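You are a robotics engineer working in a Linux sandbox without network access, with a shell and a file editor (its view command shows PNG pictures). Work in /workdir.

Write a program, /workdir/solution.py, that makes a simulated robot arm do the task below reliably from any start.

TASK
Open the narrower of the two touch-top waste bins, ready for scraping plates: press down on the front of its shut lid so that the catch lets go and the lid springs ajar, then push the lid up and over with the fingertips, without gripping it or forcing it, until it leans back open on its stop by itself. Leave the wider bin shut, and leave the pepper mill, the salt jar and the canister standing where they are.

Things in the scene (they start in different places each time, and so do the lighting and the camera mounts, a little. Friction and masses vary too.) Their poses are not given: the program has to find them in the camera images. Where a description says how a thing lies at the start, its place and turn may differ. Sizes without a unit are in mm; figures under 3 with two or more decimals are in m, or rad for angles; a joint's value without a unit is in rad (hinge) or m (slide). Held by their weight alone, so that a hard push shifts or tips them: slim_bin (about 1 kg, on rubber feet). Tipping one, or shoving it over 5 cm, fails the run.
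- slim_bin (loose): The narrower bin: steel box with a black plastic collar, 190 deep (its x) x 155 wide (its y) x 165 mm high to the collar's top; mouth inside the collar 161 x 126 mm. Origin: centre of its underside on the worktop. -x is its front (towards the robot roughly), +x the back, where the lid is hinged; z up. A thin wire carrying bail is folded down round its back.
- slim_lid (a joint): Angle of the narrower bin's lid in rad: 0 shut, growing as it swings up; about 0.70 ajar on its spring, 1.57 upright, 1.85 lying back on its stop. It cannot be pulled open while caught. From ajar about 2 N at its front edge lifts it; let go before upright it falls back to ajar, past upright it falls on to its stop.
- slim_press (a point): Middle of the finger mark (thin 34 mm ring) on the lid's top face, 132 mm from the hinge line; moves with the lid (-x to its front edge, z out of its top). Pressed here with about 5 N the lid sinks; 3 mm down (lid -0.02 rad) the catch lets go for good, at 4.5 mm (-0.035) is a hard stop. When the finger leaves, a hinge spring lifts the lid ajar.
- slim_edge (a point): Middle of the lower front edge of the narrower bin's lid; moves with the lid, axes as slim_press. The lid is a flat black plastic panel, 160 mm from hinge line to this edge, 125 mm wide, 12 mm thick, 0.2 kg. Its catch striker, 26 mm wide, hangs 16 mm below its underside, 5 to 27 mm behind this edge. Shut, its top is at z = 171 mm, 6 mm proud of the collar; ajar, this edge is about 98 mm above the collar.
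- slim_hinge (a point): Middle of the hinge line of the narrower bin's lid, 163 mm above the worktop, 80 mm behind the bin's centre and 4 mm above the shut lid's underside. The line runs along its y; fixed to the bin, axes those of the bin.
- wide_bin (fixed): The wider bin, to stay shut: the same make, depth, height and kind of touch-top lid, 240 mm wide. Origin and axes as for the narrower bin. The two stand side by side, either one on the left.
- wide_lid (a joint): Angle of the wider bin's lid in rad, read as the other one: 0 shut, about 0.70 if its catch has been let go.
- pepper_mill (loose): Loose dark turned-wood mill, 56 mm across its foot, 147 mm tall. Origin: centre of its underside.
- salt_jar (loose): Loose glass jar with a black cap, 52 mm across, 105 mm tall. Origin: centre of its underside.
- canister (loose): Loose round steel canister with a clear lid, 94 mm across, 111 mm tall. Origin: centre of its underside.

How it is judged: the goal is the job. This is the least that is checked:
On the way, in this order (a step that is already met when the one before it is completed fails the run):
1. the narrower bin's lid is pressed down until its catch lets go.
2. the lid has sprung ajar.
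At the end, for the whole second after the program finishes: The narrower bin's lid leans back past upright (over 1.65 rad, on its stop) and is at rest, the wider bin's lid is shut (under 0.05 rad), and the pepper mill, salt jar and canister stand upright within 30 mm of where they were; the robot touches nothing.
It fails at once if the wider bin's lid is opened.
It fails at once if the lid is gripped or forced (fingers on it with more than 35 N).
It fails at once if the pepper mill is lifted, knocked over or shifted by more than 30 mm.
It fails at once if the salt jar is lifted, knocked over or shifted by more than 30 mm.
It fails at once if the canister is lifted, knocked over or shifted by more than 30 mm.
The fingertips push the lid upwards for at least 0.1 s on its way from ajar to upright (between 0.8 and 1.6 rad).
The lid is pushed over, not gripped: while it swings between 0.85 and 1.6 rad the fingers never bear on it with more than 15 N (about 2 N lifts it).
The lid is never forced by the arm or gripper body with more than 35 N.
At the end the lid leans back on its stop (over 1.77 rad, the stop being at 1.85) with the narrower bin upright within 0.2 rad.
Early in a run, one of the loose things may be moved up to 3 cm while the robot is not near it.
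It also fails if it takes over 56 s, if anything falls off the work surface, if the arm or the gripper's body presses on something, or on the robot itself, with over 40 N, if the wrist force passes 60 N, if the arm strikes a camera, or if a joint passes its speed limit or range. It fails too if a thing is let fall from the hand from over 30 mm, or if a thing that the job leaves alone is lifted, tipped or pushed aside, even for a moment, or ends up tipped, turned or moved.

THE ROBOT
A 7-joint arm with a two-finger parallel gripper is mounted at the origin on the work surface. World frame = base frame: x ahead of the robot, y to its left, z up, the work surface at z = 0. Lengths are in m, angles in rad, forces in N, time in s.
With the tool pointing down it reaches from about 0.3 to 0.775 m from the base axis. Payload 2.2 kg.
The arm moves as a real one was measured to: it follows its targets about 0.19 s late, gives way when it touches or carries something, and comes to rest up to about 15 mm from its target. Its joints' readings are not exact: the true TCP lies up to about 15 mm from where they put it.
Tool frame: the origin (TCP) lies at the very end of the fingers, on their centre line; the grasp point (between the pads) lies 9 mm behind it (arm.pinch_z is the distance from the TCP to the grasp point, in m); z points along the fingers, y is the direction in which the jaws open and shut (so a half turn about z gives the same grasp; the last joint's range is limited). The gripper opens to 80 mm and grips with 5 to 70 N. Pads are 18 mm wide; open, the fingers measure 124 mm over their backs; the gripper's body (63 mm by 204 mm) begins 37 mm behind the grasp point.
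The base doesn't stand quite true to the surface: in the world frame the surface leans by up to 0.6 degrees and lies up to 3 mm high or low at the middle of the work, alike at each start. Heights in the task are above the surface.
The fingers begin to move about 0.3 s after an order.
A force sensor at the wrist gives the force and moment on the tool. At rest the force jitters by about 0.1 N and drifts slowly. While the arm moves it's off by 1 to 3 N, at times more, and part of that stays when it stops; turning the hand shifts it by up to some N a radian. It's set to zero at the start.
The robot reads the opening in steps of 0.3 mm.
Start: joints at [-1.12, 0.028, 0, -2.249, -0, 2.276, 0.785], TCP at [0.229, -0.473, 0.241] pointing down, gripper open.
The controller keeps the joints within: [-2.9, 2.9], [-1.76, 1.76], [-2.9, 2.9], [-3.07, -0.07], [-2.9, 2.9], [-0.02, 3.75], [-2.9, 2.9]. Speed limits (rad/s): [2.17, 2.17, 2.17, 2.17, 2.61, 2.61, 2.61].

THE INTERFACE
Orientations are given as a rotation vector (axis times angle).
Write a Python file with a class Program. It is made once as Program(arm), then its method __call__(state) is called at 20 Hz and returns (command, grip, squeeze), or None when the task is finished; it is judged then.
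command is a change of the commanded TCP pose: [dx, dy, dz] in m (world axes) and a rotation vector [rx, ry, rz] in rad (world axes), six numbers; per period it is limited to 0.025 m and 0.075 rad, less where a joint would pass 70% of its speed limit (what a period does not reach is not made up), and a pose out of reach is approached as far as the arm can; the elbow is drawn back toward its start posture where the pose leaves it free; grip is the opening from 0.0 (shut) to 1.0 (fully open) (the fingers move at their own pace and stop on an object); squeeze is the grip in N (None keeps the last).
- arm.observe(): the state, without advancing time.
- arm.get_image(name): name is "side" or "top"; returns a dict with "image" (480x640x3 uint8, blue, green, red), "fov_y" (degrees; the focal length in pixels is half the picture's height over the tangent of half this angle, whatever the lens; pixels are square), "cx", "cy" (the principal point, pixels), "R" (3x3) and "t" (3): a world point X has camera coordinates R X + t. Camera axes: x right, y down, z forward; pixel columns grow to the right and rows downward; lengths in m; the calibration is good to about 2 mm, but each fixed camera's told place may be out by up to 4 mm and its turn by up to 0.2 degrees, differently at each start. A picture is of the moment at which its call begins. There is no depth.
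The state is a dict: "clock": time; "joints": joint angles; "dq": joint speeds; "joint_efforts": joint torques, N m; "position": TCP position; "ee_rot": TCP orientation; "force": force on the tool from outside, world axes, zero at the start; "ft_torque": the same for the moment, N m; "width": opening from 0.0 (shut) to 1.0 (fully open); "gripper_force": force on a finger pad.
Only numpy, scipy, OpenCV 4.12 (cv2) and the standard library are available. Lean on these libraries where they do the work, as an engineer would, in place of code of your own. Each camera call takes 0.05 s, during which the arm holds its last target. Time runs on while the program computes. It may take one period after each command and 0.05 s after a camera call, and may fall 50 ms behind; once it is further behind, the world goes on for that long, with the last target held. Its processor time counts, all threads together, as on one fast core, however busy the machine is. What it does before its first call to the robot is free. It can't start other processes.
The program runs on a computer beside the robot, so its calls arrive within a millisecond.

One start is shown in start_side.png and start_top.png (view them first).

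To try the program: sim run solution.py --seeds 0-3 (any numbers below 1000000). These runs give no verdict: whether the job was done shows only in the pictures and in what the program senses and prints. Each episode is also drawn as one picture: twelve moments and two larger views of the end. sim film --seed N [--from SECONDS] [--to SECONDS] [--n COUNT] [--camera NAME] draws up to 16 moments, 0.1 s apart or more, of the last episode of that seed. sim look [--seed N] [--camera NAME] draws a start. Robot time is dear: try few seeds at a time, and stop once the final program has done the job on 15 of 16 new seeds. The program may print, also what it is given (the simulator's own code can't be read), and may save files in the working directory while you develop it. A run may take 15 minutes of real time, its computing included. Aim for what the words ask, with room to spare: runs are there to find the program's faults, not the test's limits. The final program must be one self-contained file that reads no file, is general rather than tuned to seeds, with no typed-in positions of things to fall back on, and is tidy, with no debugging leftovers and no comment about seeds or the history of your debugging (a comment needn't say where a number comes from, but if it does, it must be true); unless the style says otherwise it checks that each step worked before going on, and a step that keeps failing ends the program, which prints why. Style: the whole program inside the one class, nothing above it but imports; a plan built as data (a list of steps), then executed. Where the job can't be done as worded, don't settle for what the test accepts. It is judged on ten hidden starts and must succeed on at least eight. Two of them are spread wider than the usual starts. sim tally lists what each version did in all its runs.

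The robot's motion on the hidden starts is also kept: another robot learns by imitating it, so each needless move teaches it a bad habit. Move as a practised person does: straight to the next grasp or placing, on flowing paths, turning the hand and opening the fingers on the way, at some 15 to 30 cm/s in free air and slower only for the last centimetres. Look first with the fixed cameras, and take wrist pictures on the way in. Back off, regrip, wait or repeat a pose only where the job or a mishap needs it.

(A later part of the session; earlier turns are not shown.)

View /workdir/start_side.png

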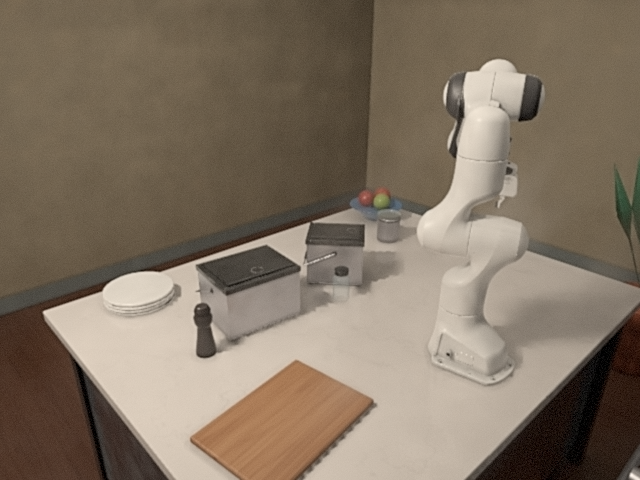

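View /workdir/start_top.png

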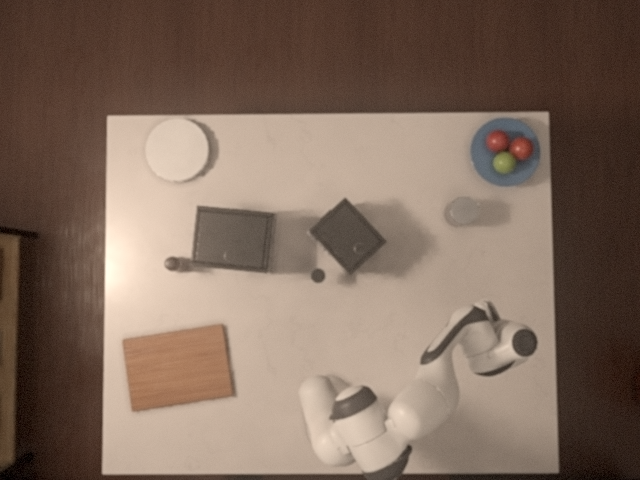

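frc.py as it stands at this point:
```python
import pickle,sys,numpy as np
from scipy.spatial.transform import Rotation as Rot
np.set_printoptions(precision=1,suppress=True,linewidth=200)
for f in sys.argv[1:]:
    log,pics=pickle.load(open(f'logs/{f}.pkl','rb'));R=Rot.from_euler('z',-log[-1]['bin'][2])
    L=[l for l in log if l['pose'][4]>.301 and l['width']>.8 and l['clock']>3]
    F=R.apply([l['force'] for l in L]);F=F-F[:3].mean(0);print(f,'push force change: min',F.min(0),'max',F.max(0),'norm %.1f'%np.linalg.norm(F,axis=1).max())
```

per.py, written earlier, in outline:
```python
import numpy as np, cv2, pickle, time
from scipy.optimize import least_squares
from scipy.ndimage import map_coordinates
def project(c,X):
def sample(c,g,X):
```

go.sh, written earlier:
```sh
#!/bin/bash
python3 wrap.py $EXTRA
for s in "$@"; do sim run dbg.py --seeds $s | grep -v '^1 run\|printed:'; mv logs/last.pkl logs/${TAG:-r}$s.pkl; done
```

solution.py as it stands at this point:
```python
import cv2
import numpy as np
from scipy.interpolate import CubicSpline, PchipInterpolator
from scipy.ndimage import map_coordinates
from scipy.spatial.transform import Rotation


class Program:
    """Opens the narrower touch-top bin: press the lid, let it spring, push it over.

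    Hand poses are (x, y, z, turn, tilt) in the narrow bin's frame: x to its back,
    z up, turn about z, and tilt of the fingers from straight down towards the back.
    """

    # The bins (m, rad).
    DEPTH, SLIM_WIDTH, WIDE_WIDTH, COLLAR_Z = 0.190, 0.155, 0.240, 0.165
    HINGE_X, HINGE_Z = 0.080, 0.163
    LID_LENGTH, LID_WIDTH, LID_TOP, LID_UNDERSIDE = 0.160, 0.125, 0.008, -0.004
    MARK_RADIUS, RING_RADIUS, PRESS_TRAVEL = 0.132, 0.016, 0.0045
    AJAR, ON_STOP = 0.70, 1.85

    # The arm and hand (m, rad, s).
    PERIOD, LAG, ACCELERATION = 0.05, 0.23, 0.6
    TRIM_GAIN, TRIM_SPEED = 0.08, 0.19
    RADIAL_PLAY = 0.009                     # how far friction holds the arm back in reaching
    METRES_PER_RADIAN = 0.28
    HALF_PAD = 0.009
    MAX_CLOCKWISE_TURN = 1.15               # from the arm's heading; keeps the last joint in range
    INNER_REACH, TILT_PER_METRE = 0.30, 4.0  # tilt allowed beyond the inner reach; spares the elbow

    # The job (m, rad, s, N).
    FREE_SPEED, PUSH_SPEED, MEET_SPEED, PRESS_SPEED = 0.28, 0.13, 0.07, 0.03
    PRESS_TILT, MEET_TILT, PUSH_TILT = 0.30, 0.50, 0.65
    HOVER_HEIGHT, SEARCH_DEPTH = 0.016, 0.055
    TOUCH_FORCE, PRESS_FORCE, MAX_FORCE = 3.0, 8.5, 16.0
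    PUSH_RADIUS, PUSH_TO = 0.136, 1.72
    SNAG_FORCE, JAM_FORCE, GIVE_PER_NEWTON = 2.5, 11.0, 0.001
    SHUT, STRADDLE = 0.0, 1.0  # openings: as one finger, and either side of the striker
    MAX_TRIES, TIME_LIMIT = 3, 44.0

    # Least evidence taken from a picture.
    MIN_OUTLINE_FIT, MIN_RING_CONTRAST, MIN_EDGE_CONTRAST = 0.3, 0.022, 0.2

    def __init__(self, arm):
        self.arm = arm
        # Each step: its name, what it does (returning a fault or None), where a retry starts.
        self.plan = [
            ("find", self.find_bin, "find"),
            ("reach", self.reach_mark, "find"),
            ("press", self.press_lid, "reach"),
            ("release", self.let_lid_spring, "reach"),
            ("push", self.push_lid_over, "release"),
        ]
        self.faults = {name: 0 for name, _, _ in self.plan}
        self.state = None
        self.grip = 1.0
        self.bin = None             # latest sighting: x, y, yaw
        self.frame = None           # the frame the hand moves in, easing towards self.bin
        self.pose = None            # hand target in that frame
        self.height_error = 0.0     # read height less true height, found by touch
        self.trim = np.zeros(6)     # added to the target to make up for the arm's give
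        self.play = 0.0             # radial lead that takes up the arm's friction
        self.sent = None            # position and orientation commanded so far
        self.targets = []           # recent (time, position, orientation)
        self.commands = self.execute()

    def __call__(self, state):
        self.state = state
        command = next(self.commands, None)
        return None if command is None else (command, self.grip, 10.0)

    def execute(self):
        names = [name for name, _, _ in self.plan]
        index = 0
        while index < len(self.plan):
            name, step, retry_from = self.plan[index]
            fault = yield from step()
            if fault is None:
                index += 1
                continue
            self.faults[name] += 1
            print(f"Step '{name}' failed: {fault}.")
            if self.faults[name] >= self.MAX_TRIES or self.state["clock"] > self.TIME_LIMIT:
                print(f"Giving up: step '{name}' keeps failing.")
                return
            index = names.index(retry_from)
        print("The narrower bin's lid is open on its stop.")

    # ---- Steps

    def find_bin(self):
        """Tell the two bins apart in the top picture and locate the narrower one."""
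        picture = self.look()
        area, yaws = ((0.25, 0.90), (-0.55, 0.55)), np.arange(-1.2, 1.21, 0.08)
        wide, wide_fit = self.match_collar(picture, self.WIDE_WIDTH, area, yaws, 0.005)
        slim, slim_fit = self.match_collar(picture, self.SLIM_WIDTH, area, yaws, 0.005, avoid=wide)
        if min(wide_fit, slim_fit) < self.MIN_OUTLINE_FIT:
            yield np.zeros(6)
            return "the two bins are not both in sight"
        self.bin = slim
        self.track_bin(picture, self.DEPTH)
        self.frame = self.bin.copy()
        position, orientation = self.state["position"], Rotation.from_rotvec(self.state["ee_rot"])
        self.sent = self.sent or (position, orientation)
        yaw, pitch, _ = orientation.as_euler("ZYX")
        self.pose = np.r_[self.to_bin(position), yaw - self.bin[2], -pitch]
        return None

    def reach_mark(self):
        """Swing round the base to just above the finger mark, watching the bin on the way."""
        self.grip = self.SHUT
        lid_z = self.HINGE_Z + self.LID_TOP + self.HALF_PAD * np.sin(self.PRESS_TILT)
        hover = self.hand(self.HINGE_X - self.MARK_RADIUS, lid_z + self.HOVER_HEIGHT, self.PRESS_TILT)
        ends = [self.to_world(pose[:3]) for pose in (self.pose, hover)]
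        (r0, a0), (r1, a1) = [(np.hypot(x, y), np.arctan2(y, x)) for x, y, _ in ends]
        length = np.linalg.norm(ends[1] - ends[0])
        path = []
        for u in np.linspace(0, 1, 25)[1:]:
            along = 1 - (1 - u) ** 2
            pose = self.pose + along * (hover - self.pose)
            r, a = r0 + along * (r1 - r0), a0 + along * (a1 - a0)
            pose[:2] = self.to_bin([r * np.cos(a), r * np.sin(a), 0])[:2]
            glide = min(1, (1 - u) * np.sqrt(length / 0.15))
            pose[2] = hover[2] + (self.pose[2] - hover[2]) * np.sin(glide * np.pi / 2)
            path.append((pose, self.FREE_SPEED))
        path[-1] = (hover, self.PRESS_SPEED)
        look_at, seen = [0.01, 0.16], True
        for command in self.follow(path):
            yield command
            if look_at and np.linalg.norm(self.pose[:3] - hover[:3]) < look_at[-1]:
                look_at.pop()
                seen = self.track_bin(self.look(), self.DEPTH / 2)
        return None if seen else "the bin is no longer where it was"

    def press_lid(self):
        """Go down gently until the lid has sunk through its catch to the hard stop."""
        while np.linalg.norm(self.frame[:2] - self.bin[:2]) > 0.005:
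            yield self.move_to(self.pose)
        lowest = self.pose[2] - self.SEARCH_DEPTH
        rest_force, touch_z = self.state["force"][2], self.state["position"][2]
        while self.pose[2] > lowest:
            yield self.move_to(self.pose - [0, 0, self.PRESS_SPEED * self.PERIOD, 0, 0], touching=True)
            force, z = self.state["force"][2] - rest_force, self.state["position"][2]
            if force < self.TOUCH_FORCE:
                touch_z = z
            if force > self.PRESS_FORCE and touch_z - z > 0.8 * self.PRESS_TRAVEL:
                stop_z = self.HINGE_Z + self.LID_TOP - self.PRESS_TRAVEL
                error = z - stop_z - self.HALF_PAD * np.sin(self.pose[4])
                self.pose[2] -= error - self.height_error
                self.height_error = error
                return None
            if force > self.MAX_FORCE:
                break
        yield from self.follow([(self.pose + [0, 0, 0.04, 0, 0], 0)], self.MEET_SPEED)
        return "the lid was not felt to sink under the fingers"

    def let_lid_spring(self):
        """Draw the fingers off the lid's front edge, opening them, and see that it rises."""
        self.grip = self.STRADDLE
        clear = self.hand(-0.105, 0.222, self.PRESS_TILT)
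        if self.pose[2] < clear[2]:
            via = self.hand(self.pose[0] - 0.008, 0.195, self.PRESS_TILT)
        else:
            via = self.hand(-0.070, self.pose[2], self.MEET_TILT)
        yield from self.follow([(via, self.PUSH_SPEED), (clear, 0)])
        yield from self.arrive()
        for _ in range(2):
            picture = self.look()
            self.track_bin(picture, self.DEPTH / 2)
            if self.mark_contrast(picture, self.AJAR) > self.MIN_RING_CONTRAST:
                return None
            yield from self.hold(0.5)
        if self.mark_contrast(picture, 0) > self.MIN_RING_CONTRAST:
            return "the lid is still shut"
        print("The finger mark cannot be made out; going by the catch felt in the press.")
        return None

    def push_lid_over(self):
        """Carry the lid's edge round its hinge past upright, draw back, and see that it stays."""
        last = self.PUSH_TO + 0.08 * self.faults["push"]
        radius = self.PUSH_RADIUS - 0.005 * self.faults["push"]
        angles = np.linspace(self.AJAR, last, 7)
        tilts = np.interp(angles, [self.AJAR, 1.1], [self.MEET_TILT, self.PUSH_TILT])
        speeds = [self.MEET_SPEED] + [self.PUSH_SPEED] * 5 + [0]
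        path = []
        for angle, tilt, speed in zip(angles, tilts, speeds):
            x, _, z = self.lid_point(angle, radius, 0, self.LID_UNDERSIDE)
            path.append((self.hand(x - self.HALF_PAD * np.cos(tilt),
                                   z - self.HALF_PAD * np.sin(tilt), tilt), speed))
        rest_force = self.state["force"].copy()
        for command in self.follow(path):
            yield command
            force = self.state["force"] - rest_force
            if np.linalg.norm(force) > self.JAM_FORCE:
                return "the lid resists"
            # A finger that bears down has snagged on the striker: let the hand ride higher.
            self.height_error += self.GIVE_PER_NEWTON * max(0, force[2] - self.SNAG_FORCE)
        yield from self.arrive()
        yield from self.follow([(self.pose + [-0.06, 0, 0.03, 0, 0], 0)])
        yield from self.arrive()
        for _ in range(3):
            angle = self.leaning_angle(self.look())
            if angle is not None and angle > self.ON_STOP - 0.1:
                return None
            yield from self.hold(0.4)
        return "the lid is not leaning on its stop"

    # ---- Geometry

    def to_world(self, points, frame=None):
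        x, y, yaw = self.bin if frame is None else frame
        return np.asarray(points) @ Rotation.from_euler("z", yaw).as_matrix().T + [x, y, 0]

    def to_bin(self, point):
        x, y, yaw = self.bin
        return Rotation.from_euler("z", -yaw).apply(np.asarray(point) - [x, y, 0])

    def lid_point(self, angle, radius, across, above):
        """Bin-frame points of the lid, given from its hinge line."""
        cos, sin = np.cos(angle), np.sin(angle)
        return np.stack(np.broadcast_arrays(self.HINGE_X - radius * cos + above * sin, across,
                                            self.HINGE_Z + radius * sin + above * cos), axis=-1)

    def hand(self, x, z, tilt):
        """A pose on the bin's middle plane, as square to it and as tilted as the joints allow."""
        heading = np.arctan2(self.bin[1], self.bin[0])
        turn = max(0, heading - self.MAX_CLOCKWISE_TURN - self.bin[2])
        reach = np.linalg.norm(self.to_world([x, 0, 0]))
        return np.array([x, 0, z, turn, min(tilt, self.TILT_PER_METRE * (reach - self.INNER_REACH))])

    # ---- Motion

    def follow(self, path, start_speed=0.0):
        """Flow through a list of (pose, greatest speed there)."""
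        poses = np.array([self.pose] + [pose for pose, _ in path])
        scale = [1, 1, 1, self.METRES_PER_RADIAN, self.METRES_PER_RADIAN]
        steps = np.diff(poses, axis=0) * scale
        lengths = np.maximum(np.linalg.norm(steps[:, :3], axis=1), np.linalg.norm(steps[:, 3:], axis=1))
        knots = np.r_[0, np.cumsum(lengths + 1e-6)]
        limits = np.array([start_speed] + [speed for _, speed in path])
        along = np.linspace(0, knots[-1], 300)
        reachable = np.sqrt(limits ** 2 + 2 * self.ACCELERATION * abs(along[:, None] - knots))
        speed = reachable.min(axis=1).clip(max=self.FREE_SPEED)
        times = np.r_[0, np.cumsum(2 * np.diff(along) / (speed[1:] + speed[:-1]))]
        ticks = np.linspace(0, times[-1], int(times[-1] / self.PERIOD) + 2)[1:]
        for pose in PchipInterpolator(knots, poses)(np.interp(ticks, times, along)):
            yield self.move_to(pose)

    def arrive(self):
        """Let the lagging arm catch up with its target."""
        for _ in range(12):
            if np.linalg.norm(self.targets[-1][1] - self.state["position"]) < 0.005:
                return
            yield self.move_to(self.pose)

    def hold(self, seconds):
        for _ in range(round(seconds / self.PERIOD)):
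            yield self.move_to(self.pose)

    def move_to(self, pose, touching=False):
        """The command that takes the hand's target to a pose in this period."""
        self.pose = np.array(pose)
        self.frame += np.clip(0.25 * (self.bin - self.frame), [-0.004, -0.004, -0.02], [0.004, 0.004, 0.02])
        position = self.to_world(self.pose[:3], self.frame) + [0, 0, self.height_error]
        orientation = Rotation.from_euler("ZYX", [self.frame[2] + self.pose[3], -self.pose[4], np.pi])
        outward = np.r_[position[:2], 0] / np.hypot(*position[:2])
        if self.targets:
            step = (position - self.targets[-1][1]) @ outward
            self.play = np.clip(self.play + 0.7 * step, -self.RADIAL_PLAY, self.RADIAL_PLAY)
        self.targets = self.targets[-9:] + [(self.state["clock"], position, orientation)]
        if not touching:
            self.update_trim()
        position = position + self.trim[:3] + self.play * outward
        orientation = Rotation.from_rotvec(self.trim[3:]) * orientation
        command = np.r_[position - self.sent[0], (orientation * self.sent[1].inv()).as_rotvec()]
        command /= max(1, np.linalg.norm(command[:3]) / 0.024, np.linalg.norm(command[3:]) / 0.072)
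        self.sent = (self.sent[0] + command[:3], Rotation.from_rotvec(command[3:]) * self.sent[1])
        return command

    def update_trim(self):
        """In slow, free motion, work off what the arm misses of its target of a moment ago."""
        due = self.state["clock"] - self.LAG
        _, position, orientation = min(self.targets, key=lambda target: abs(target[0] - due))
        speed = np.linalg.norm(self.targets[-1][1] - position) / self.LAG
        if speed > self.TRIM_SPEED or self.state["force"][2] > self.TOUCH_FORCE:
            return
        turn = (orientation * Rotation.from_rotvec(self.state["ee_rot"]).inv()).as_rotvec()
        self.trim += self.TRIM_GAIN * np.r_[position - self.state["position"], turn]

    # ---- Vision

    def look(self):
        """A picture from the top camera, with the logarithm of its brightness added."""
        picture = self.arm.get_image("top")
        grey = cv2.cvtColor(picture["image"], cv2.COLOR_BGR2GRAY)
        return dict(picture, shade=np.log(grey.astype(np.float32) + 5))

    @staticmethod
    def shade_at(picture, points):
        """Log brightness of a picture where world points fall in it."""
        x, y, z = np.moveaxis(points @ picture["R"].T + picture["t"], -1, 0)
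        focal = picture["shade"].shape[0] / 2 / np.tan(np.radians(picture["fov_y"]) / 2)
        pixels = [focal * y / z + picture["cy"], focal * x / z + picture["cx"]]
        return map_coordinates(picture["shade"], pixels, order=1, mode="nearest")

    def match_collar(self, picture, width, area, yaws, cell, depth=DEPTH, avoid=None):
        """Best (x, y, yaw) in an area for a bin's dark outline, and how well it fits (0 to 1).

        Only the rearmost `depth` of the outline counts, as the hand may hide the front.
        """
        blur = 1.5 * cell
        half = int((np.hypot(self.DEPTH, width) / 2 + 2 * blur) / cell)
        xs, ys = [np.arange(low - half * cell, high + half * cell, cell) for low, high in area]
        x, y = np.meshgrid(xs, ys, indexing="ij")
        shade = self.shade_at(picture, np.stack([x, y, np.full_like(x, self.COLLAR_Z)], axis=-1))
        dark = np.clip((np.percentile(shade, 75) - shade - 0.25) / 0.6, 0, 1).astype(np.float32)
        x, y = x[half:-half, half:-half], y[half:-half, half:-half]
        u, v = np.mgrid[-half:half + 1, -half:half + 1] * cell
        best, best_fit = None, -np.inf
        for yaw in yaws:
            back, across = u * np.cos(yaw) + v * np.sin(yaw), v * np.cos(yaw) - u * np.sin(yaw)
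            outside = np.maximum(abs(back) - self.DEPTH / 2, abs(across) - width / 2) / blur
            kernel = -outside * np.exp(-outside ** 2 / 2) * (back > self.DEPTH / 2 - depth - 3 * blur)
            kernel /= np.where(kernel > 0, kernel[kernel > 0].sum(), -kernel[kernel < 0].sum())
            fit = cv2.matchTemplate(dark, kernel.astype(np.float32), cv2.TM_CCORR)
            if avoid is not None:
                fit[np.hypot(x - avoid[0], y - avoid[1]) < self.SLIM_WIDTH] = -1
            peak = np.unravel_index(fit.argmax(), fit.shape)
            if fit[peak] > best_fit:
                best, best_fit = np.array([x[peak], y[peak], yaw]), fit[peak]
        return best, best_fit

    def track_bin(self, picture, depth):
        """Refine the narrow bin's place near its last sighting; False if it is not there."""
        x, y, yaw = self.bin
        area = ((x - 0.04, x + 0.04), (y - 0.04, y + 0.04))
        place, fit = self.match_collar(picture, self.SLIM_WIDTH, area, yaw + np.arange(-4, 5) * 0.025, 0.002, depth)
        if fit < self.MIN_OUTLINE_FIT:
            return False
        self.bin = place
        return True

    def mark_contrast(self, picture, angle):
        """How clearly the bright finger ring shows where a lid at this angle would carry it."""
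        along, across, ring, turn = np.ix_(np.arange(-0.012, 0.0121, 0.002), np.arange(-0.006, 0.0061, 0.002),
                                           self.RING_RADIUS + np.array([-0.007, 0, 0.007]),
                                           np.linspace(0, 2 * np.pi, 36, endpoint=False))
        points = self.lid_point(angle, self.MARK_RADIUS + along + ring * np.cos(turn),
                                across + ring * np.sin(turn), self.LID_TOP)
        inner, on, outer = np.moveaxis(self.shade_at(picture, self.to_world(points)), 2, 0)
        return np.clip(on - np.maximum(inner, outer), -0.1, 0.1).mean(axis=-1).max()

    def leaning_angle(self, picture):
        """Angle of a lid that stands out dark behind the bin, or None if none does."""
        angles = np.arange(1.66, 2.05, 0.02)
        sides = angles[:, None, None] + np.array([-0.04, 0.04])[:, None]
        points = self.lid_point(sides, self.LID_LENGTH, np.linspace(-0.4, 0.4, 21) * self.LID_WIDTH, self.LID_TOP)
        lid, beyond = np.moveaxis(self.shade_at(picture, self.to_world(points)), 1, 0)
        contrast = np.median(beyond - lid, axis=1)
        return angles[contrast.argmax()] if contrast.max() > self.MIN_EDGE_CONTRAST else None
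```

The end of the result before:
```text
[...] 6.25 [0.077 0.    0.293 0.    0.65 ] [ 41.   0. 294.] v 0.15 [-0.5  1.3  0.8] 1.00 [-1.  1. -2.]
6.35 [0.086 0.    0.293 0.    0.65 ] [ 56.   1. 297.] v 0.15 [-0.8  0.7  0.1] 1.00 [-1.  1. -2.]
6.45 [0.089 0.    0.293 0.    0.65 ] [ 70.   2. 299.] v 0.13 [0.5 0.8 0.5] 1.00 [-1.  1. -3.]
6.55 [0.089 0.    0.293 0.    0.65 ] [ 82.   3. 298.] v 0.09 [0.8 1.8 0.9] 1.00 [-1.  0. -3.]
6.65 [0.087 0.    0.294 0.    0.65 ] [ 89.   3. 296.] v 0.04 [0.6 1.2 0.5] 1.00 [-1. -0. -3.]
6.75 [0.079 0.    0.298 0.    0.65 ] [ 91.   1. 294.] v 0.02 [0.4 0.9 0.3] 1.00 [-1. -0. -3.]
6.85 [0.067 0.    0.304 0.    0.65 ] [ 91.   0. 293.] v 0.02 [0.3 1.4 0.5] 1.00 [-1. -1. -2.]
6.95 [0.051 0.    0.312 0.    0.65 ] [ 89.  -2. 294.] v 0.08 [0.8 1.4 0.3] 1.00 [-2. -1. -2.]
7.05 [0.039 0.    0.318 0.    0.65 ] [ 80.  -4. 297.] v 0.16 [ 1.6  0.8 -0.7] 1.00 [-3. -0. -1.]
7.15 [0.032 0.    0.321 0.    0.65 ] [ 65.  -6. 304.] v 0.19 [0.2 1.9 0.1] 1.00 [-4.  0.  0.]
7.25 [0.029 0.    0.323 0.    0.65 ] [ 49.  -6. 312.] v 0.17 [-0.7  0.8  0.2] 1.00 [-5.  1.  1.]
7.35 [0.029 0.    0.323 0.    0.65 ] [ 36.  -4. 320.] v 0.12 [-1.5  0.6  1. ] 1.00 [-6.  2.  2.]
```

```bash
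cd /workdir; python3 - <<'E'
s=open('solution.py').read()
def rep(a,b):
    global s
    assert s.count(a)==1,a
    s=s.replace(a,b)
rep("""        for _ in range(2):
            picture = self.look()
            self.track_bin(picture, self.DEPTH / 2)
""","""        for _ in range(8):
            yield from self.hold(self.PERIOD)
            picture = self.look()
            self.track_bin(picture, self.DEPTH / 2)
""")
rep("            yield from self.hold(0.5)\n","")
rep(", 0, 0], touching=True)",", 0, 0])")
rep("def move_to(self, pose, touching=False):","def move_to(self, pose):")
rep("        if not touching:\n            self.update_trim()","        self.update_trim()")
open('solution.py','w').write(s)
E
cat > f1.txt <<'E'
_fb=Program.find_bin; _pl=Program.press_lid; _pu=Program.push_lid_over
def fb(s):
    r=yield from _fb(s)
    w=s.to_world(s.pose[:3]); s.bin=s.bin+[.021,-.021,.05]; s.frame=s.bin.copy(); s.pose[:3]=s.to_bin(w); s.pose[3]-=.05
    return r
def pl(s):
    if s.faults['release']==0:
        yield from s.follow([(s.pose-[0,0,.008,0,0],0)],.025); return None
    return (yield from _pl(s))
def pu(s):
    s.PUSH_TO=1.3 if s.faults['push']==0 else 1.72
    return (yield from _pu(s))
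Program.find_bin=fb;Program.press_lid=pl;Program.push_lid_over=pu
E
EXTRA=f1.txt TAG=f ./go.sh 14 ; python3 frc.py f14
```

```text
seed 14: ran (16.85 s)
  peaks (forces smoothed over 0.04 s; joint_speed as a share of its limit): {'wrist_N': 15.7, 'joint_speed': 0.33}
     0.0 [ 0.502 -0.098  0.455] True 1.4 [ 0.501 -0.099  0.455] True 2.1 [ 0.501 -0.099  0.455] True 3.5 [ 0.501 -0.099  0.455] True 3.6 [ 0.501 -0.099  0.455] True 3.8 [ 0.501 -0.099  0.455] True 3.9 [ 0.501 -0.099  0.455] True 4.0 [ 0.501 -0.099  0.455] True 4.0 [ 0.501 -0.099  0.455] True 4.2 [ 0.501 -0.099  0.455] True 4.2 [ 0.501 -0.099  0.455] TrueStep 'release' failed: the lid is still shut.
     4.3 [ 0.501 -0.099  0.455] True 4.9 [ 0.501 -0.099  0.455] True 7.7 [ 0.501 -0.099  0.455] TrueStep 'push' failed: the lid is not leaning on its stop.
     12.8 [ 0.501 -0.099  0.455] TrueThe narrower bin's lid is open on its stop.
      herr 0.0023 trim [-0.007  0.001  0.003  0.006  0.003 -0.012] q4 -2.75 q6 2.76 q7 0.79 q3 0.20
seed 14 drawn, picture: /workdir/pics/film_49_14.png
f14 push force change: min [-1.9 -1.4 -1.8] max [1.4 0.7 1.9] norm 2.3
```

View /workdir/pics/film_49_14.png

```bash
cd /workdir; cat solution.py
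```

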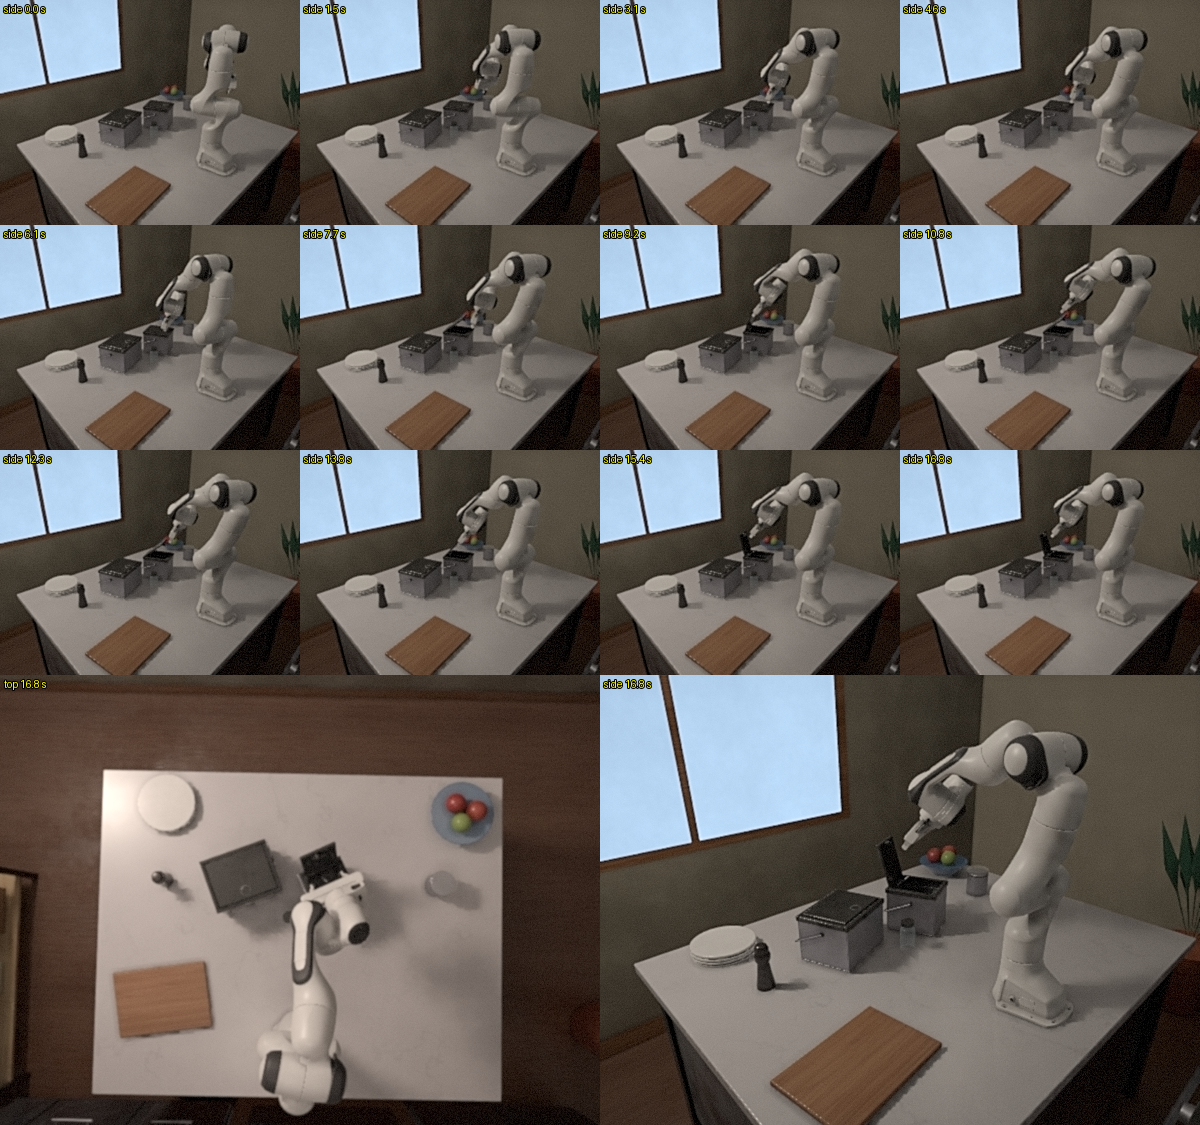

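```text
import cv2
import numpy as np
from scipy.interpolate import CubicSpline, PchipInterpolator
from scipy.ndimage import map_coordinates
from scipy.spatial.transform import Rotation


class Program:
    """Opens the narrower touch-top bin: press the lid, let it spring, push it over.

    Hand poses are (x, y, z, turn, tilt) in the narrow bin's frame: x to its back,
    z up, turn about z, and tilt of the fingers from straight down towards the back.
    """

    # The bins (m, rad).
    DEPTH, SLIM_WIDTH, WIDE_WIDTH, COLLAR_Z = 0.190, 0.155, 0.240, 0.165
    HINGE_X, HINGE_Z = 0.080, 0.163
    LID_LENGTH, LID_WIDTH, LID_TOP, LID_UNDERSIDE = 0.160, 0.125, 0.008, -0.004
    MARK_RADIUS, RING_RADIUS, PRESS_TRAVEL = 0.132, 0.016, 0.0045
    AJAR, ON_STOP = 0.70, 1.85

    # The arm and hand (m, rad, s).
    PERIOD, LAG, ACCELERATION = 0.05, 0.23, 0.6
    TRIM_GAIN, TRIM_SPEED = 0.08, 0.19
    RADIAL_PLAY = 0.009                     # how far friction holds the arm back in reaching
    METRES_PER_RADIAN = 0.28
    HALF_PAD = 0.009
    MAX_CLOCKWISE_TURN = 1.15               # from the arm's heading; keeps the last joint in range
    INNER_REACH, TILT_PER_METRE = 0.30, 4.0  # tilt allowed beyond the inner reach; spares the elbow

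    # The job (m, rad, s, N).
    FREE_SPEED, PUSH_SPEED, MEET_SPEED, PRESS_SPEED = 0.28, 0.13, 0.07, 0.03
    PRESS_TILT, MEET_TILT, PUSH_TILT = 0.30, 0.50, 0.65
    HOVER_HEIGHT, SEARCH_DEPTH = 0.016, 0.055
    TOUCH_FORCE, PRESS_FORCE, MAX_FORCE = 3.0, 8.5, 16.0
    PUSH_RADIUS, PUSH_TO = 0.136, 1.72
    SNAG_FORCE, JAM_FORCE, GIVE_PER_NEWTON = 2.5, 11.0, 0.001
    SHUT, STRADDLE = 0.0, 1.0  # openings: as one finger, and either side of the striker
    MAX_TRIES, TIME_LIMIT = 3, 44.0

    # Least evidence taken from a picture.
    MIN_OUTLINE_FIT, MIN_RING_CONTRAST, MIN_EDGE_CONTRAST = 0.3, 0.022, 0.2

    def __init__(self, arm):
        self.arm = arm
        # Each step: its name, what it does (returning a fault or None), where a retry starts.
        self.plan = [
            ("find", self.find_bin, "find"),
            ("reach", self.reach_mark, "find"),
            ("press", self.press_lid, "reach"),
            ("release", self.let_lid_spring, "reach"),
            ("push", self.push_lid_over, "release"),
        ]
        self.faults = {name: 0 for name, _, _ in self.plan}
        self.state = None
        self.grip = 1.0
        self.bin = None             # latest sighting: x, y, yaw
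        self.frame = None           # the frame the hand moves in, easing towards self.bin
        self.pose = None            # hand target in that frame
        self.height_error = 0.0     # read height less true height, found by touch
        self.trim = np.zeros(6)     # added to the target to make up for the arm's give
        self.play = 0.0             # radial lead that takes up the arm's friction
        self.sent = None            # position and orientation commanded so far
        self.targets = []           # recent (time, position, orientation)
        self.commands = self.execute()

    def __call__(self, state):
        self.state = state
        command = next(self.commands, None)
        return None if command is None else (command, self.grip, 10.0)

    def execute(self):
        names = [name for name, _, _ in self.plan]
        index = 0
        while index < len(self.plan):
            name, step, retry_from = self.plan[index]
            fault = yield from step()
            if fault is None:
                index += 1
                continue
            self.faults[name] += 1
            print(f"Step '{name}' failed: {fault}.")
            if self.faults[name] >= self.MAX_TRIES or self.state["clock"] > self.TIME_LIMIT:
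                print(f"Giving up: step '{name}' keeps failing.")
                return
            index = names.index(retry_from)
        print("The narrower bin's lid is open on its stop.")

    # ---- Steps

    def find_bin(self):
        """Tell the two bins apart in the top picture and locate the narrower one."""
        picture = self.look()
        area, yaws = ((0.25, 0.90), (-0.55, 0.55)), np.arange(-1.2, 1.21, 0.08)
        wide, wide_fit = self.match_collar(picture, self.WIDE_WIDTH, area, yaws, 0.005)
        slim, slim_fit = self.match_collar(picture, self.SLIM_WIDTH, area, yaws, 0.005, avoid=wide)
        if min(wide_fit, slim_fit) < self.MIN_OUTLINE_FIT:
            yield np.zeros(6)
            return "the two bins are not both in sight"
        self.bin = slim
        self.track_bin(picture, self.DEPTH)
        self.frame = self.bin.copy()
        position, orientation = self.state["position"], Rotation.from_rotvec(self.state["ee_rot"])
        self.sent = self.sent or (position, orientation)
        yaw, pitch, _ = orientation.as_euler("ZYX")
        self.pose = np.r_[self.to_bin(position), yaw - self.bin[2], -pitch]
        return None

    def reach_mark(self):
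        """Swing round the base to just above the finger mark, watching the bin on the way."""
        self.grip = self.SHUT
        lid_z = self.HINGE_Z + self.LID_TOP + self.HALF_PAD * np.sin(self.PRESS_TILT)
        hover = self.hand(self.HINGE_X - self.MARK_RADIUS, lid_z + self.HOVER_HEIGHT, self.PRESS_TILT)
        ends = [self.to_world(pose[:3]) for pose in (self.pose, hover)]
        (r0, a0), (r1, a1) = [(np.hypot(x, y), np.arctan2(y, x)) for x, y, _ in ends]
        length = np.linalg.norm(ends[1] - ends[0])
        path = []
        for u in np.linspace(0, 1, 25)[1:]:
            along = 1 - (1 - u) ** 2
            pose = self.pose + along * (hover - self.pose)
            r, a = r0 + along * (r1 - r0), a0 + along * (a1 - a0)
            pose[:2] = self.to_bin([r * np.cos(a), r * np.sin(a), 0])[:2]
            glide = min(1, (1 - u) * np.sqrt(length / 0.15))
            pose[2] = hover[2] + (self.pose[2] - hover[2]) * np.sin(glide * np.pi / 2)
            path.append((pose, self.FREE_SPEED))
        path[-1] = (hover, self.PRESS_SPEED)
        look_at, seen = [0.01, 0.16], True
        for command in self.follow(path):
            yield command
            if look_at and np.linalg.norm(self.pose[:3] - hover[:3]) < look_at[-1]:
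                look_at.pop()
                seen = self.track_bin(self.look(), self.DEPTH / 2)
        return None if seen else "the bin is no longer where it was"

    def press_lid(self):
        """Go down gently until the lid has sunk through its catch to the hard stop."""
        while np.linalg.norm(self.frame[:2] - self.bin[:2]) > 0.005:
            yield self.move_to(self.pose)
        lowest = self.pose[2] - self.SEARCH_DEPTH
        rest_force, touch_z = self.state["force"][2], self.state["position"][2]
        while self.pose[2] > lowest:
            yield self.move_to(self.pose - [0, 0, self.PRESS_SPEED * self.PERIOD, 0, 0])
            force, z = self.state["force"][2] - rest_force, self.state["position"][2]
            if force < self.TOUCH_FORCE:
                touch_z = z
            if force > self.PRESS_FORCE and touch_z - z > 0.8 * self.PRESS_TRAVEL:
                stop_z = self.HINGE_Z + self.LID_TOP - self.PRESS_TRAVEL
                error = z - stop_z - self.HALF_PAD * np.sin(self.pose[4])
                self.pose[2] -= error - self.height_error
                self.height_error = error
                return None
            if force > self.MAX_FORCE:
                break
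        yield from self.follow([(self.pose + [0, 0, 0.04, 0, 0], 0)], self.MEET_SPEED)
        return "the lid was not felt to sink under the fingers"

    def let_lid_spring(self):
        """Draw the fingers off the lid's front edge, opening them, and see that it rises."""
        self.grip = self.STRADDLE
        clear = self.hand(-0.105, 0.222, self.PRESS_TILT)
        if self.pose[2] < clear[2]:
            via = self.hand(self.pose[0] - 0.008, 0.195, self.PRESS_TILT)
        else:
            via = self.hand(-0.070, self.pose[2], self.MEET_TILT)
        yield from self.follow([(via, self.PUSH_SPEED), (clear, 0)])
        yield from self.arrive()
        for _ in range(8):
            yield from self.hold(self.PERIOD)
            picture = self.look()
            self.track_bin(picture, self.DEPTH / 2)
            if self.mark_contrast(picture, self.AJAR) > self.MIN_RING_CONTRAST:
                return None
        if self.mark_contrast(picture, 0) > self.MIN_RING_CONTRAST:
            return "the lid is still shut"
        print("The finger mark cannot be made out; going by the catch felt in the press.")
        return None

    def push_lid_over(self):
        """Carry the lid's edge round its hinge past upright, draw back, and see that it stays."""
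        last = self.PUSH_TO + 0.08 * self.faults["push"]
        radius = self.PUSH_RADIUS - 0.005 * self.faults["push"]
        angles = np.linspace(self.AJAR, last, 7)
        tilts = np.interp(angles, [self.AJAR, 1.1], [self.MEET_TILT, self.PUSH_TILT])
        speeds = [self.MEET_SPEED] + [self.PUSH_SPEED] * 5 + [0]
        path = []
        for angle, tilt, speed in zip(angles, tilts, speeds):
            x, _, z = self.lid_point(angle, radius, 0, self.LID_UNDERSIDE)
            path.append((self.hand(x - self.HALF_PAD * np.cos(tilt),
                                   z - self.HALF_PAD * np.sin(tilt), tilt), speed))
        rest_force = self.state["force"].copy()
        for command in self.follow(path):
            yield command
            force = self.state["force"] - rest_force
            if np.linalg.norm(force) > self.JAM_FORCE:
                return "the lid resists"
            # A finger that bears down has snagged on the striker: let the hand ride higher.
            self.height_error += self.GIVE_PER_NEWTON * max(0, force[2] - self.SNAG_FORCE)
        yield from self.arrive()
        yield from self.follow([(self.pose + [-0.06, 0, 0.03, 0, 0], 0)])
        yield from self.arrive()
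        for _ in range(3):
            angle = self.leaning_angle(self.look())
            if angle is not None and angle > self.ON_STOP - 0.1:
                return None
            yield from self.hold(0.4)
        return "the lid is not leaning on its stop"

    # ---- Geometry

    def to_world(self, points, frame=None):
        x, y, yaw = self.bin if frame is None else frame
        return np.asarray(points) @ Rotation.from_euler("z", yaw).as_matrix().T + [x, y, 0]

    def to_bin(self, point):
        x, y, yaw = self.bin
        return Rotation.from_euler("z", -yaw).apply(np.asarray(point) - [x, y, 0])

    def lid_point(self, angle, radius, across, above):
        """Bin-frame points of the lid, given from its hinge line."""
        cos, sin = np.cos(angle), np.sin(angle)
        return np.stack(np.broadcast_arrays(self.HINGE_X - radius * cos + above * sin, across,
                                            self.HINGE_Z + radius * sin + above * cos), axis=-1)

    def hand(self, x, z, tilt):
        """A pose on the bin's middle plane, as square to it and as tilted as the joints allow."""
        heading = np.arctan2(self.bin[1], self.bin[0])
        turn = max(0, heading - self.MAX_CLOCKWISE_TURN - self.bin[2])
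        reach = np.linalg.norm(self.to_world([x, 0, 0]))
        return np.array([x, 0, z, turn, min(tilt, self.TILT_PER_METRE * (reach - self.INNER_REACH))])

    # ---- Motion

    def follow(self, path, start_speed=0.0):
        """Flow through a list of (pose, greatest speed there)."""
        poses = np.array([self.pose] + [pose for pose, _ in path])
        scale = [1, 1, 1, self.METRES_PER_RADIAN, self.METRES_PER_RADIAN]
        steps = np.diff(poses, axis=0) * scale
        lengths = np.maximum(np.linalg.norm(steps[:, :3], axis=1), np.linalg.norm(steps[:, 3:], axis=1))
        knots = np.r_[0, np.cumsum(lengths + 1e-6)]
        limits = np.array([start_speed] + [speed for _, speed in path])
        along = np.linspace(0, knots[-1], 300)
        reachable = np.sqrt(limits ** 2 + 2 * self.ACCELERATION * abs(along[:, None] - knots))
        speed = reachable.min(axis=1).clip(max=self.FREE_SPEED)
        times = np.r_[0, np.cumsum(2 * np.diff(along) / (speed[1:] + speed[:-1]))]
        ticks = np.linspace(0, times[-1], int(times[-1] / self.PERIOD) + 2)[1:]
        for pose in PchipInterpolator(knots, poses)(np.interp(ticks, times, along)):
            yield self.move_to(pose)

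    def arrive(self):
        """Let the lagging arm catch up with its target."""
        for _ in range(12):
            if np.linalg.norm(self.targets[-1][1] - self.state["position"]) < 0.005:
                return
            yield self.move_to(self.pose)

    def hold(self, seconds):
        for _ in range(round(seconds / self.PERIOD)):
            yield self.move_to(self.pose)

    def move_to(self, pose):
        """The command that takes the hand's target to a pose in this period."""
        self.pose = np.array(pose)
        self.frame += np.clip(0.25 * (self.bin - self.frame), [-0.004, -0.004, -0.02], [0.004, 0.004, 0.02])
        position = self.to_world(self.pose[:3], self.frame) + [0, 0, self.height_error]
        orientation = Rotation.from_euler("ZYX", [self.frame[2] + self.pose[3], -self.pose[4], np.pi])
        outward = np.r_[position[:2], 0] / np.hypot(*position[:2])
        if self.targets:
            step = (position - self.targets[-1][1]) @ outward
            self.play = np.clip(self.play + 0.7 * step, -self.RADIAL_PLAY, self.RADIAL_PLAY)
        self.targets = self.targets[-9:] + [(self.state["clock"], position, orientation)]
        self.update_trim()
        position = position + self.trim[:3] + self.play * outward
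        orientation = Rotation.from_rotvec(self.trim[3:]) * orientation
        command = np.r_[position - self.sent[0], (orientation * self.sent[1].inv()).as_rotvec()]
        command /= max(1, np.linalg.norm(command[:3]) / 0.024, np.linalg.norm(command[3:]) / 0.072)
        self.sent = (self.sent[0] + command[:3], Rotation.from_rotvec(command[3:]) * self.sent[1])
        return command

    def update_trim(self):
        """In slow, free motion, work off what the arm misses of its target of a moment ago."""
        due = self.state["clock"] - self.LAG
        _, position, orientation = min(self.targets, key=lambda target: abs(target[0] - due))
        speed = np.linalg.norm(self.targets[-1][1] - position) / self.LAG
        if speed > self.TRIM_SPEED or self.state["force"][2] > self.TOUCH_FORCE:
            return
        turn = (orientation * Rotation.from_rotvec(self.state["ee_rot"]).inv()).as_rotvec()
        self.trim += self.TRIM_GAIN * np.r_[position - self.state["position"], turn]

    # ---- Vision

    def look(self):
        """A picture from the top camera, with the logarithm of its brightness added."""
        picture = self.arm.get_image("top")
        grey = cv2.cvtColor(picture["image"], cv2.COLOR_BGR2GRAY)
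        return dict(picture, shade=np.log(grey.astype(np.float32) + 5))

    @staticmethod
    def shade_at(picture, points):
        """Log brightness of a picture where world points fall in it."""
        x, y, z = np.moveaxis(points @ picture["R"].T + picture["t"], -1, 0)
        focal = picture["shade"].shape[0] / 2 / np.tan(np.radians(picture["fov_y"]) / 2)
        pixels = [focal * y / z + picture["cy"], focal * x / z + picture["cx"]]
        return map_coordinates(picture["shade"], pixels, order=1, mode="nearest")

    def match_collar(self, picture, width, area, yaws, cell, depth=DEPTH, avoid=None):
        """Best (x, y, yaw) in an area for a bin's dark outline, and how well it fits (0 to 1).

        Only the rearmost `depth` of the outline counts, as the hand may hide the front.
        """
        blur = 1.5 * cell
        half = int((np.hypot(self.DEPTH, width) / 2 + 2 * blur) / cell)
        xs, ys = [np.arange(low - half * cell, high + half * cell, cell) for low, high in area]
        x, y = np.meshgrid(xs, ys, indexing="ij")
        shade = self.shade_at(picture, np.stack([x, y, np.full_like(x, self.COLLAR_Z)], axis=-1))
        dark = np.clip((np.percentile(shade, 75) - shade - 0.25) / 0.6, 0, 1).astype(np.float32)
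        x, y = x[half:-half, half:-half], y[half:-half, half:-half]
        u, v = np.mgrid[-half:half + 1, -half:half + 1] * cell
        best, best_fit = None, -np.inf
        for yaw in yaws:
            back, across = u * np.cos(yaw) + v * np.sin(yaw), v * np.cos(yaw) - u * np.sin(yaw)
            outside = np.maximum(abs(back) - self.DEPTH / 2, abs(across) - width / 2) / blur
            kernel = -outside * np.exp(-outside ** 2 / 2) * (back > self.DEPTH / 2 - depth - 3 * blur)
            kernel /= np.where(kernel > 0, kernel[kernel > 0].sum(), -kernel[kernel < 0].sum())
            fit = cv2.matchTemplate(dark, kernel.astype(np.float32), cv2.TM_CCORR)
            if avoid is not None:
                fit[np.hypot(x - avoid[0], y - avoid[1]) < self.SLIM_WIDTH] = -1
            peak = np.unravel_index(fit.argmax(), fit.shape)
            if fit[peak] > best_fit:
                best, best_fit = np.array([x[peak], y[peak], yaw]), fit[peak]
        return best, best_fit

    def track_bin(self, picture, depth):
        """Refine the narrow bin's place near its last sighting; False if it is not there."""
        x, y, yaw = self.bin
        area = ((x - 0.04, x + 0.04), (y - 0.04, y + 0.04))
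        place, fit = self.match_collar(picture, self.SLIM_WIDTH, area, yaw + np.arange(-4, 5) * 0.025, 0.002, depth)
        if fit < self.MIN_OUTLINE_FIT:
            return False
        self.bin = place
        return True

    def mark_contrast(self, picture, angle):
        """How clearly the bright finger ring shows where a lid at this angle would carry it."""
        along, across, ring, turn = np.ix_(np.arange(-0.012, 0.0121, 0.002), np.arange(-0.006, 0.0061, 0.002),
                                           self.RING_RADIUS + np.array([-0.007, 0, 0.007]),
                                           np.linspace(0, 2 * np.pi, 36, endpoint=False))
        points = self.lid_point(angle, self.MARK_RADIUS + along + ring * np.cos(turn),
                                across + ring * np.sin(turn), self.LID_TOP)
        inner, on, outer = np.moveaxis(self.shade_at(picture, self.to_world(points)), 2, 0)
        return np.clip(on - np.maximum(inner, outer), -0.1, 0.1).mean(axis=-1).max()

    def leaning_angle(self, picture):
        """Angle of a lid that stands out dark behind the bin, or None if none does."""
        angles = np.arange(1.66, 2.05, 0.02)
        sides = angles[:, None, None] + np.array([-0.04, 0.04])[:, None]
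        points = self.lid_point(sides, self.LID_LENGTH, np.linspace(-0.4, 0.4, 21) * self.LID_WIDTH, self.LID_TOP)
        lid, beyond = np.moveaxis(self.shade_at(picture, self.to_world(points)), 1, 0)
        contrast = np.median(beyond - lid, axis=1)
        return angles[contrast.argmax()] if contrast.max() > self.MIN_EDGE_CONTRAST else None
```

```bash
cd /workdir; python3 - <<'E'
s=open('solution.py').read()
def rep(a,b):
    global s
    assert s.count(a)==1,a
    s=s.replace(a,b)
rep("import CubicSpline, PchipInterpolator","import PchipInterpolator")
a=s.index("    # The arm and hand");b=s.index("    # Least evidence")
s=s[:a]+'''    # The arm and hand (m, rad, s).
    PERIOD, LAG, ACCELERATION = 0.05, 0.23, 0.6
    MAX_STEP, MAX_TURN_STEP = 0.024, 0.072
    TRIM_GAIN, TRIM_SPEED = 0.08, 0.19
    RADIAL_PLAY = 0.009                      # how far friction holds the arm back in reaching
    METRES_PER_RADIAN = 0.28                 # weighs turning against travel in timing a path
    HALF_PAD = 0.009
    MAX_CLOCKWISE_TURN = 1.15                # from the arm's heading; spares the last joint
    INNER_REACH, TILT_PER_METRE = 0.30, 4.0  # tilt allowed beyond the inner reach; spares the elbow

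    # The job (m, rad, s, N).
    FREE_SPEED, PUSH_SPEED, MEET_SPEED, PRESS_SPEED = 0.28, 0.13, 0.07, 0.03
    PRESS_TILT, MEET_TILT, PUSH_TILT = 0.30, 0.50, 0.65
    HOVER_HEIGHT, SEARCH_DEPTH = 0.016, 0.065
    TOUCH_FORCE, PRESS_FORCE, FIRM_FORCE = 3.0, 8.5, 14.0
    CLEAR_OF_LID = (-0.105, 0.222)           # x, z just outside the sweep of the lid's edge
    PUSH_RADIUS, PUSH_TO = 0.136, 1.72       # fingertips' arc about the hinge
    SNAG_FORCE, JAM_FORCE, GIVE_PER_NEWTON = 2.5, 11.0, 0.001
    SHUT, STRADDLE = 0.0, 1.0                # openings: as one finger; either side of the striker
    MAX_TRIES, TIME_LIMIT = 3, 44.0

'''+s[b:]
rep("self.hand(-0.105, 0.222, self.PRESS_TILT)","self.hand(*self.CLEAR_OF_LID, self.PRESS_TILT)")
rep("""        if self.pose[2] < clear[2]:
""","""        if self.pose[2] < clear[2]:  # lift off the lid before drawing back
""")
rep("""        else:
            via""","""        else:                        # coming back from a push that failed
            via""")
rep("""            if force > self.PRESS_FORCE and touch_z - z > 0.8 * self.PRESS_TRAVEL:
""","""            sunk = touch_z - z > 0.8 * self.PRESS_TRAVEL
            if force > (self.PRESS_FORCE if sunk else self.FIRM_FORCE):
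                # The stop's height is known, so this touch corrects the height reading.
""")
rep("""            if force > self.MAX_FORCE:
                break
        yield from self.follow([(self.pose + [0, 0, 0.04, 0, 0], 0)], self.MEET_SPEED)
        return "the lid was not felt to sink under the fingers"
""","""        yield from self.follow([(self.pose + [0, 0, self.SEARCH_DEPTH, 0, 0], 0)])
        return "no lid was felt under the fingers"
""")
rep("going by the catch felt in the press.","going by the stop felt in the press.")
rep("def follow(self, path, start_speed=0.0):","def follow(self, path):")
rep("Flow through a list of (pose, greatest speed there).","Flow from rest through a list of (pose, greatest speed there).")
rep("[start_speed] +","[0.0] +")
rep("""        command /= max(1, np.linalg.norm(command[:3]) / 0.024, np.linalg.norm(command[3:]) / 0.072)
""","""        command /= max(1, np.linalg.norm(command[:3]) / self.MAX_STEP,
                       np.linalg.norm(command[3:]) / self.MAX_TURN_STEP)
""")
rep("""        self.frame += np.clip(0.25 * (self.bin - self.frame), [-0.004, -0.004, -0.02], [0.004, 0.004, 0.02])
""","""        ease = np.array([0.004, 0.004, 0.02])
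        self.frame += np.clip(0.25 * (self.bin - self.frame), -ease, ease)
""")
rep("        look_at, seen = [0.01, 0.16], True\n","        look_at, seen = [0.01, 0.16], True  # distances left at which to look again\n")
rep("""        place, fit = self.match_collar(picture, self.SLIM_WIDTH, area, yaw + np.arange(-4, 5) * 0.025, 0.002, depth)
""","""        yaws = yaw + np.linspace(-0.1, 0.1, 9)
        place, fit = self.match_collar(picture, self.SLIM_WIDTH, area, yaws, 0.002, depth)
""")
rep("""np.ix_(np.arange(-0.012, 0.0121, 0.002), np.arange(-0.006, 0.0061, 0.002),
""","""np.ix_(np.linspace(-0.012, 0.012, 13), np.linspace(-0.006, 0.006, 7),
""")
rep("""        points = self.lid_point(sides, self.LID_LENGTH, np.linspace(-0.4, 0.4, 21) * self.LID_WIDTH, self.LID_TOP)
""","""        across = np.linspace(-0.4, 0.4, 21) * self.LID_WIDTH
        points = self.lid_point(sides, self.LID_LENGTH, across, self.LID_TOP)
""")
open('solution.py','w').write(s)
E
for s in $(seq 500 571); do sim look --seed $s --camera top >/dev/null; done
cat > looks.py <<'E'
import pickle,cv2,numpy as np
from solution import Program
from per import project
d=pickle.load(open('data/s0.pkl','rb'))
class A:
    def get_image(s,n): return dict(d['top'][0],image=im)
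T=[];o=[]
for s in range(500,572):
    im=cv2.imread(f'pics/look_{s}.png');p=Program(A());p.state=d['state'];fits=[];mc=p.match_collar
    def m(*a,**k):
        r=mc(*a,**k);fits.append(r[1]);return r
    p.match_collar=m;list(p.find_bin());o.append([*p.bin,*fits,p.mark_contrast(p.look(),0),p.mark_contrast(p.look(),.7)])
    q=project(d['top'][0],p.to_world([[.095,.0775,.165],[.095,-.0775,.165],[-.095,-.0775,.165],[-.095,.0775,.165]]))
    v=im.copy();cv2.polylines(v,[q.round().astype(np.int32)],True,(0,255,0));T.append(cv2.resize(v[140:330,140:500],None,fx=.62,fy=.62,interpolation=cv2.INTER_AREA))
cv2.imwrite('pics/m0.png',np.vstack([np.hstack(T[i:i+8]) for i in range(0,72,8)]))
o=np.array(o);np.set_printoptions(precision=3,suppress=True);print(o.min(0),o.max(0),np.hypot(o[:,0],o[:,1]).min(),np.sort(o[:,-1])[-5:],np.sort(o[:,-2])[:5])
E
python3 looks.py
```

View /workdir/pics/m0.png

```text
[ WARN:0@0.244] global loadsave.cpp:275 findDecoder imread_('pics/look_500.png'): can't open/read file: check file path/integrity
Traceback (most recent call last):
  File "/workdir/looks.py", line 12, in <module>
    p.match_collar=m;list(p.find_bin());o.append([*p.bin,*fits,p.mark_contrast(p.look(),0),p.mark_contrast(p.look(),.7)])
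                     ~~~~^^^^^^^^^^^^^^
  File "/workdir/solution.py", line 95, in find_bin
    picture = self.look()
  File "/workdir/solution.py", line 298, in look
    grey = cv2.cvtColor(picture["image"], cv2.COLOR_BGR2GRAY)
cv2.error: OpenCV(4.12.0) /io/opencv/modules/imgproc/src/color.cpp:199: error: (-215:Assertion failed) !_src.empty() in function 'cvtColor'
```

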